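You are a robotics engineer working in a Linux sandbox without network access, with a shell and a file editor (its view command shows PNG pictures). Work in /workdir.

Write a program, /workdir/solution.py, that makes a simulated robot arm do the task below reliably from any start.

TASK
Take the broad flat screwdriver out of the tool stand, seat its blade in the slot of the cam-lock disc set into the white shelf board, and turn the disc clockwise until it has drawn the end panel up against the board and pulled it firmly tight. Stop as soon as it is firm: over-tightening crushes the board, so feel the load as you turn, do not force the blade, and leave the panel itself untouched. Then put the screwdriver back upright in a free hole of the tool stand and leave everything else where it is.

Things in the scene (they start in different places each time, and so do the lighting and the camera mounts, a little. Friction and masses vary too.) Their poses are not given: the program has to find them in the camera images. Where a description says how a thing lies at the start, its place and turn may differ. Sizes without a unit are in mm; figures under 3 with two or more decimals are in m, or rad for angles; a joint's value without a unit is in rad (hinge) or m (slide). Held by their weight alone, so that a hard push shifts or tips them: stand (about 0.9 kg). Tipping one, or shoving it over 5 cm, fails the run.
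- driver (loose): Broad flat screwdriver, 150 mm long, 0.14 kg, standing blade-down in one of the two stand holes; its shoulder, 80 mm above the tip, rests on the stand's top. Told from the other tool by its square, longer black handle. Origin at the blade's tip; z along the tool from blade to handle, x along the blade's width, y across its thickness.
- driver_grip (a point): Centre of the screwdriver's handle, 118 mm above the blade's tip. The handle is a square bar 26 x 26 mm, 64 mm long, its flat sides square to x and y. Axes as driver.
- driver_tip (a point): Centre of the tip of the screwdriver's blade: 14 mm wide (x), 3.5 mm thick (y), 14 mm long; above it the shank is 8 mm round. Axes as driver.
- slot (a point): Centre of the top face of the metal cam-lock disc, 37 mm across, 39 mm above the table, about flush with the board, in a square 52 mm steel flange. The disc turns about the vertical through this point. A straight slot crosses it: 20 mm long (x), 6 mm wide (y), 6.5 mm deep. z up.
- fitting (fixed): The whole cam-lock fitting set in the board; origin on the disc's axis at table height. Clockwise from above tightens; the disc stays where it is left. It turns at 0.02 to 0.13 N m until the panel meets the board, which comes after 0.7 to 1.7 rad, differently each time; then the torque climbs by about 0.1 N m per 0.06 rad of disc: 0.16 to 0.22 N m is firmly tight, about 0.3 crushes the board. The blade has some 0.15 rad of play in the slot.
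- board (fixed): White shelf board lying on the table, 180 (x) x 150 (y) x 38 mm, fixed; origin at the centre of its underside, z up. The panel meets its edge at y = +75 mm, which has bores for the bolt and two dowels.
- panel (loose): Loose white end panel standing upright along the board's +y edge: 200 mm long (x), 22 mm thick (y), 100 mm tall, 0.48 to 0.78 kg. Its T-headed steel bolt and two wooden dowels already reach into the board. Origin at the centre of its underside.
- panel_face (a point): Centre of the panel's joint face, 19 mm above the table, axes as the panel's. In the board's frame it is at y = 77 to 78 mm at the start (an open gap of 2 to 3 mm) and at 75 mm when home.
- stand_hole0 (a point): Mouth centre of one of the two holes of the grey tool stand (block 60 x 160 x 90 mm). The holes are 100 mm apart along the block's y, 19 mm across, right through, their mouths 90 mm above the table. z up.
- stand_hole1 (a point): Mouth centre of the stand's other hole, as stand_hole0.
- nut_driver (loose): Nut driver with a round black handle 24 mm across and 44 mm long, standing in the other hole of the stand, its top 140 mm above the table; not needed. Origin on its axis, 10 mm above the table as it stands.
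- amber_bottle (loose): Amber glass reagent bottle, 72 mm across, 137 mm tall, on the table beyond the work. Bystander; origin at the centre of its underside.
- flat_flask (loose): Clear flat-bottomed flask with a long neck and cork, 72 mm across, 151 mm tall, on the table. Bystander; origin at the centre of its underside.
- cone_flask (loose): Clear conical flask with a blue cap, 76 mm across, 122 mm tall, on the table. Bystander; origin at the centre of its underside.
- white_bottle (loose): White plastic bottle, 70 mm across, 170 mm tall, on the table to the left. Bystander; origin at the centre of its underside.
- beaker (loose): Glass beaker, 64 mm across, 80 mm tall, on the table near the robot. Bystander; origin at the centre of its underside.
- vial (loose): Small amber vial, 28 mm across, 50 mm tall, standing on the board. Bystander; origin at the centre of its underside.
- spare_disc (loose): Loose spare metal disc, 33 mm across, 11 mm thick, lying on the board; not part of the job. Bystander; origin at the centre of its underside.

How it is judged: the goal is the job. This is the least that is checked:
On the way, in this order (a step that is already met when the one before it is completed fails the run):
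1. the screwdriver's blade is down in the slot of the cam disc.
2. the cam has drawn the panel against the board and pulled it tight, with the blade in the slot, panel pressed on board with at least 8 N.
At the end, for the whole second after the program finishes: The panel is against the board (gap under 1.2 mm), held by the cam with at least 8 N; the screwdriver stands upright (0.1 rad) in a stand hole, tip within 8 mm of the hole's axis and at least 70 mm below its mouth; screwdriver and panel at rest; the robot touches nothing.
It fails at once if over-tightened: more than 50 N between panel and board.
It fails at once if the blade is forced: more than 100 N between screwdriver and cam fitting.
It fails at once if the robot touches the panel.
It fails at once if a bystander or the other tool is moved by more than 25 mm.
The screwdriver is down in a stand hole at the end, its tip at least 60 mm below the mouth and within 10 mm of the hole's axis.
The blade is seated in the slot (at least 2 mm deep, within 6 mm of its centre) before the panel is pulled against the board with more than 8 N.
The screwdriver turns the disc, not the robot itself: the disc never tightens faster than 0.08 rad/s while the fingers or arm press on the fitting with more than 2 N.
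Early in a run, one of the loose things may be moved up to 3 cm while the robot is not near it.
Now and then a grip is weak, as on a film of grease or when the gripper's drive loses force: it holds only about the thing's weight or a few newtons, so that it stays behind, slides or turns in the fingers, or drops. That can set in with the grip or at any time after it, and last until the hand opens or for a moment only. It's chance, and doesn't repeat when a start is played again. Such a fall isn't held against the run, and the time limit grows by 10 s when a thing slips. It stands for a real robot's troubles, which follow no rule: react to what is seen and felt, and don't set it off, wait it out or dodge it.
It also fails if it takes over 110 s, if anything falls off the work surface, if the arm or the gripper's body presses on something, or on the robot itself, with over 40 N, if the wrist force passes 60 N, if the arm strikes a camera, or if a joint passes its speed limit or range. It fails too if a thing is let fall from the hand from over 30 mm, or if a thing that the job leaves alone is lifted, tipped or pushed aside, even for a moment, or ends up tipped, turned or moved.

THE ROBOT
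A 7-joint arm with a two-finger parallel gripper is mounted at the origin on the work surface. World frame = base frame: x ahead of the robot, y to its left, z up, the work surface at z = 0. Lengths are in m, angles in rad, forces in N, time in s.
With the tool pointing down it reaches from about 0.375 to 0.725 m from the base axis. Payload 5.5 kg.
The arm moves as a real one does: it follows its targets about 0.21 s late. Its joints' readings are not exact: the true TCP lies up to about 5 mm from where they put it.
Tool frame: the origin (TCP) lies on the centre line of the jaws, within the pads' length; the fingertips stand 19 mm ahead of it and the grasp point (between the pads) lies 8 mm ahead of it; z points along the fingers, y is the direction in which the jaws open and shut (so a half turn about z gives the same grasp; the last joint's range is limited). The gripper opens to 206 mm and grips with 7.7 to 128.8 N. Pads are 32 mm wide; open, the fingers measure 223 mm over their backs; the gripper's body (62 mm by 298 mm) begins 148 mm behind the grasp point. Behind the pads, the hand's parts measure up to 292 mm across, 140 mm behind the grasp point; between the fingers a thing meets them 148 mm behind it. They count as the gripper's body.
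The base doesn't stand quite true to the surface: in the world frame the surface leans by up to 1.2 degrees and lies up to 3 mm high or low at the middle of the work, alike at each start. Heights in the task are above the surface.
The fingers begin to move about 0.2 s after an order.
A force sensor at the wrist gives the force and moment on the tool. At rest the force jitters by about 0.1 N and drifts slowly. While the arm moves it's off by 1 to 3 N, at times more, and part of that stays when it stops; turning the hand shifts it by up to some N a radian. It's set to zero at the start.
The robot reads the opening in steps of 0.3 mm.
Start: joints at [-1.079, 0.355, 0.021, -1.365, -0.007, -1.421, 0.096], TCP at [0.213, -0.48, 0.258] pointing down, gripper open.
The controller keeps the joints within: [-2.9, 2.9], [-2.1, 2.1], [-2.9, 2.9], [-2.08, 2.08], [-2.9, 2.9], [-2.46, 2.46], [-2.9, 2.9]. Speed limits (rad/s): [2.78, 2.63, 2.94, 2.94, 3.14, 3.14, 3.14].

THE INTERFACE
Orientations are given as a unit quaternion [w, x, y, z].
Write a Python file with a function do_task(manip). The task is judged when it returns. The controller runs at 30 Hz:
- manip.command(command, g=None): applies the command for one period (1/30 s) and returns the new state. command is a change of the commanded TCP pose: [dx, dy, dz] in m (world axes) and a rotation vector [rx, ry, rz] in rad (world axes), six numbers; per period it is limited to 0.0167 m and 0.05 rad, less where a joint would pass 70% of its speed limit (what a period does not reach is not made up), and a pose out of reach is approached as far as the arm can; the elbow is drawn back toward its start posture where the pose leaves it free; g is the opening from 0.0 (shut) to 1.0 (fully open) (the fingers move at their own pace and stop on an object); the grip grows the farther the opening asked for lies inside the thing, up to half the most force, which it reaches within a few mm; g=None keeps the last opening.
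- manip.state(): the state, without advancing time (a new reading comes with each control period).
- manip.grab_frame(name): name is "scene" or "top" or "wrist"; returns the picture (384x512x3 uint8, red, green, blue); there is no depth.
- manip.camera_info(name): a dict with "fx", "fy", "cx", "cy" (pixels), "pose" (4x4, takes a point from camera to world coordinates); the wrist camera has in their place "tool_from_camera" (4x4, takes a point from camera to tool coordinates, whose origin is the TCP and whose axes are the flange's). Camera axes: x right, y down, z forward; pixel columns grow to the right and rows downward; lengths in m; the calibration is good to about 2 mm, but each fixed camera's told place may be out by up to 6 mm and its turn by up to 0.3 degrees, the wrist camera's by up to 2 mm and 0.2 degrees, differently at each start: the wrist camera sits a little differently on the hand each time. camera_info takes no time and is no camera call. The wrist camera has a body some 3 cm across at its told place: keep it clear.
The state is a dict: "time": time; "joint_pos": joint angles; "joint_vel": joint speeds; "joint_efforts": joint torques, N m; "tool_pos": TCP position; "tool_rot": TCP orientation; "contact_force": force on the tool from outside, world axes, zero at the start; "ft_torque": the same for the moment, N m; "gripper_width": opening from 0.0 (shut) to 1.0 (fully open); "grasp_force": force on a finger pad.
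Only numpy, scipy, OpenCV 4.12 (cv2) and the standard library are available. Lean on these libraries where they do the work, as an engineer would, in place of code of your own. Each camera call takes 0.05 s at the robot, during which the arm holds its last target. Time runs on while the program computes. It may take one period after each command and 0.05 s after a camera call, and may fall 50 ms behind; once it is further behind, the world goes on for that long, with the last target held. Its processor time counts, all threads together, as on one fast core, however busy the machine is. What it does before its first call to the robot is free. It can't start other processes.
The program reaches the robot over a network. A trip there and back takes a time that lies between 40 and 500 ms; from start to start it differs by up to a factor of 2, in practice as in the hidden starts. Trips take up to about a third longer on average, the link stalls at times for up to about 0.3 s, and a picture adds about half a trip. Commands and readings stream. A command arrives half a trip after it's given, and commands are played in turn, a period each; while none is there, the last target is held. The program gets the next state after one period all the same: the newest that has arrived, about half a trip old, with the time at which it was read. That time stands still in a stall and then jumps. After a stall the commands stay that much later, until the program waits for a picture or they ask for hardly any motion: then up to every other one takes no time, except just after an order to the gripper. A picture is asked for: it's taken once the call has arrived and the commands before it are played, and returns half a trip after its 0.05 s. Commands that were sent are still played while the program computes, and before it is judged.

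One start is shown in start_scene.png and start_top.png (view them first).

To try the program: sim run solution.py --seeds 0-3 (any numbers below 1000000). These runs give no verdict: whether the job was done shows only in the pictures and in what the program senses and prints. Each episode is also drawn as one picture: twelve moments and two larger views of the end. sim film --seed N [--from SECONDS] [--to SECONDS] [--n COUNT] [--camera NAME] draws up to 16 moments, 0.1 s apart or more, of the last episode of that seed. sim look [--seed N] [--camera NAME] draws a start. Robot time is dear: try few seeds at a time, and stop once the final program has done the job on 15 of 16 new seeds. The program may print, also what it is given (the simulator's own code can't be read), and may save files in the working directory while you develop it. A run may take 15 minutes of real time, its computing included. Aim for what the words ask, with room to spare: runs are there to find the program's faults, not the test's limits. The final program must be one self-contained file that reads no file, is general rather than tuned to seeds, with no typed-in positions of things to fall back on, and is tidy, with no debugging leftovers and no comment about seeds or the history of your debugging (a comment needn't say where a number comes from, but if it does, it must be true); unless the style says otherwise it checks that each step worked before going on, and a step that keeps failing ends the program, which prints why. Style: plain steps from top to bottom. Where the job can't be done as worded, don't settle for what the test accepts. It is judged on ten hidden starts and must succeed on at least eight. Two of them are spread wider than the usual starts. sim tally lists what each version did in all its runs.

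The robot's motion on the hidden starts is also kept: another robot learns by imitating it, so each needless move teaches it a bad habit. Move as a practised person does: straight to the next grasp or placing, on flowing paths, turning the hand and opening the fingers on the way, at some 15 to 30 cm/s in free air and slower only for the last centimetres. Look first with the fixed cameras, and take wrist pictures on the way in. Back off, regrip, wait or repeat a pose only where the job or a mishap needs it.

View /workdir/start_scene.png

View /workdir/start_top.png

```bash
cd /workdir; ls -la; sim --help; sim run --help; sim look --help; sim film --help; nproc; python3 -V
```

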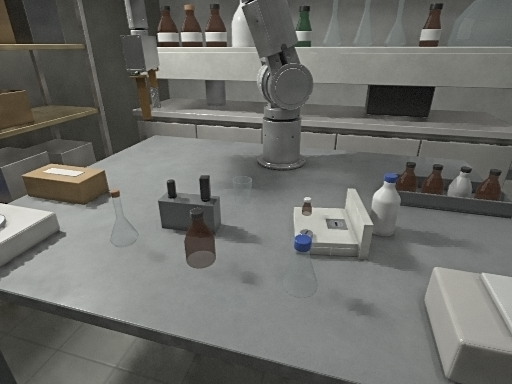

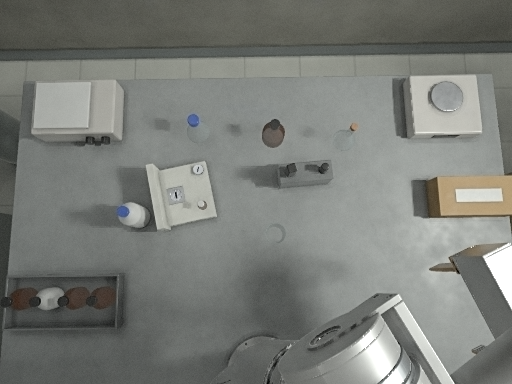

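```text
total 504
drwxr-xr-x  3 agent agent   4096 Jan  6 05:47 .
drwxr-xr-x 23 root  root    4096 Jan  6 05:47 ..
drwxr-xr-x  2 agent agent   4096 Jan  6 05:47 pics
-rw-r--r--  1 agent agent 252144 Jan  1  1970 start_scene.png
-rw-r--r--  1 agent agent 246375 Jan  1  1970 start_top.png
usage: sim [-h] {run,look,film,tally} ...

positional arguments:
  {run,look,film,tally}

options:
  -h, --help            show this help message and exit
usage: sim run [-h] [--seeds SEEDS] [--film] program

positional arguments:
  program

options:
  -h, --help     show this help message and exit
  --seeds SEEDS
  --film
usage: sim look [-h] [--seed SEED] [--camera CAMERA]

options:
  -h, --help       show this help message and exit
  --seed SEED
  --camera CAMERA
usage: sim film [-h] [--seed SEED] [--from START] [--to STOP] [--n N]
                [--camera CAMERA]

options:
  -h, --help       show this help message and exit
  --seed SEED
  --from START
  --to STOP
  --n N
  --camera CAMERA
4
Python 3.13.15
```

```bash
cd /workdir; for s in 0 1 2 3 4 5; do sim look --seed $s --camera top; done; sim look --seed 0 --camera wrist;  sim look --seed 0; ls pics; sim tally; python3 -c "import matplotlib; print(matplotlib.__version__)"; pip list 2>/dev/null
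```

```text
picture: /workdir/pics/look_1.png
picture: /workdir/pics/look_2.png
picture: /workdir/pics/look_3.png
picture: /workdir/pics/look_4.png
picture: /workdir/pics/look_5.png
picture: /workdir/pics/look_6.png
picture: /workdir/pics/look_7.png
picture: /workdir/pics/look_8.png
look_1.png
look_2.png
look_3.png
look_4.png
look_5.png
look_6.png
look_7.png
look_8.png
no runs yet
Traceback (most recent call last):
  File "<string>", line 1, in <module>
    import matplotlib; print(matplotlib.__version__)
    ^^^^^^^^^^^^^^^^^
ModuleNotFoundError: No module named 'matplotlib'
```

```bash
cd /workdir; python3 -c "
import cv2,numpy as np
im=[cv2.imread(f'pics/look_{i}.png') for i in range(1,9)]
print([i.shape for i in im])
cv2.imwrite('m.png',np.vstack([np.hstack(im[0:3]),np.hstack(im[3:6]),np.hstack(im[6:8]+[im[0]*0])]))"
```

View /workdir/m.png

```text
[(384, 512, 3), (384, 512, 3), (384, 512, 3), (384, 512, 3), (384, 512, 3), (384, 512, 3), (384, 512, 3), (384, 512, 3)]
```

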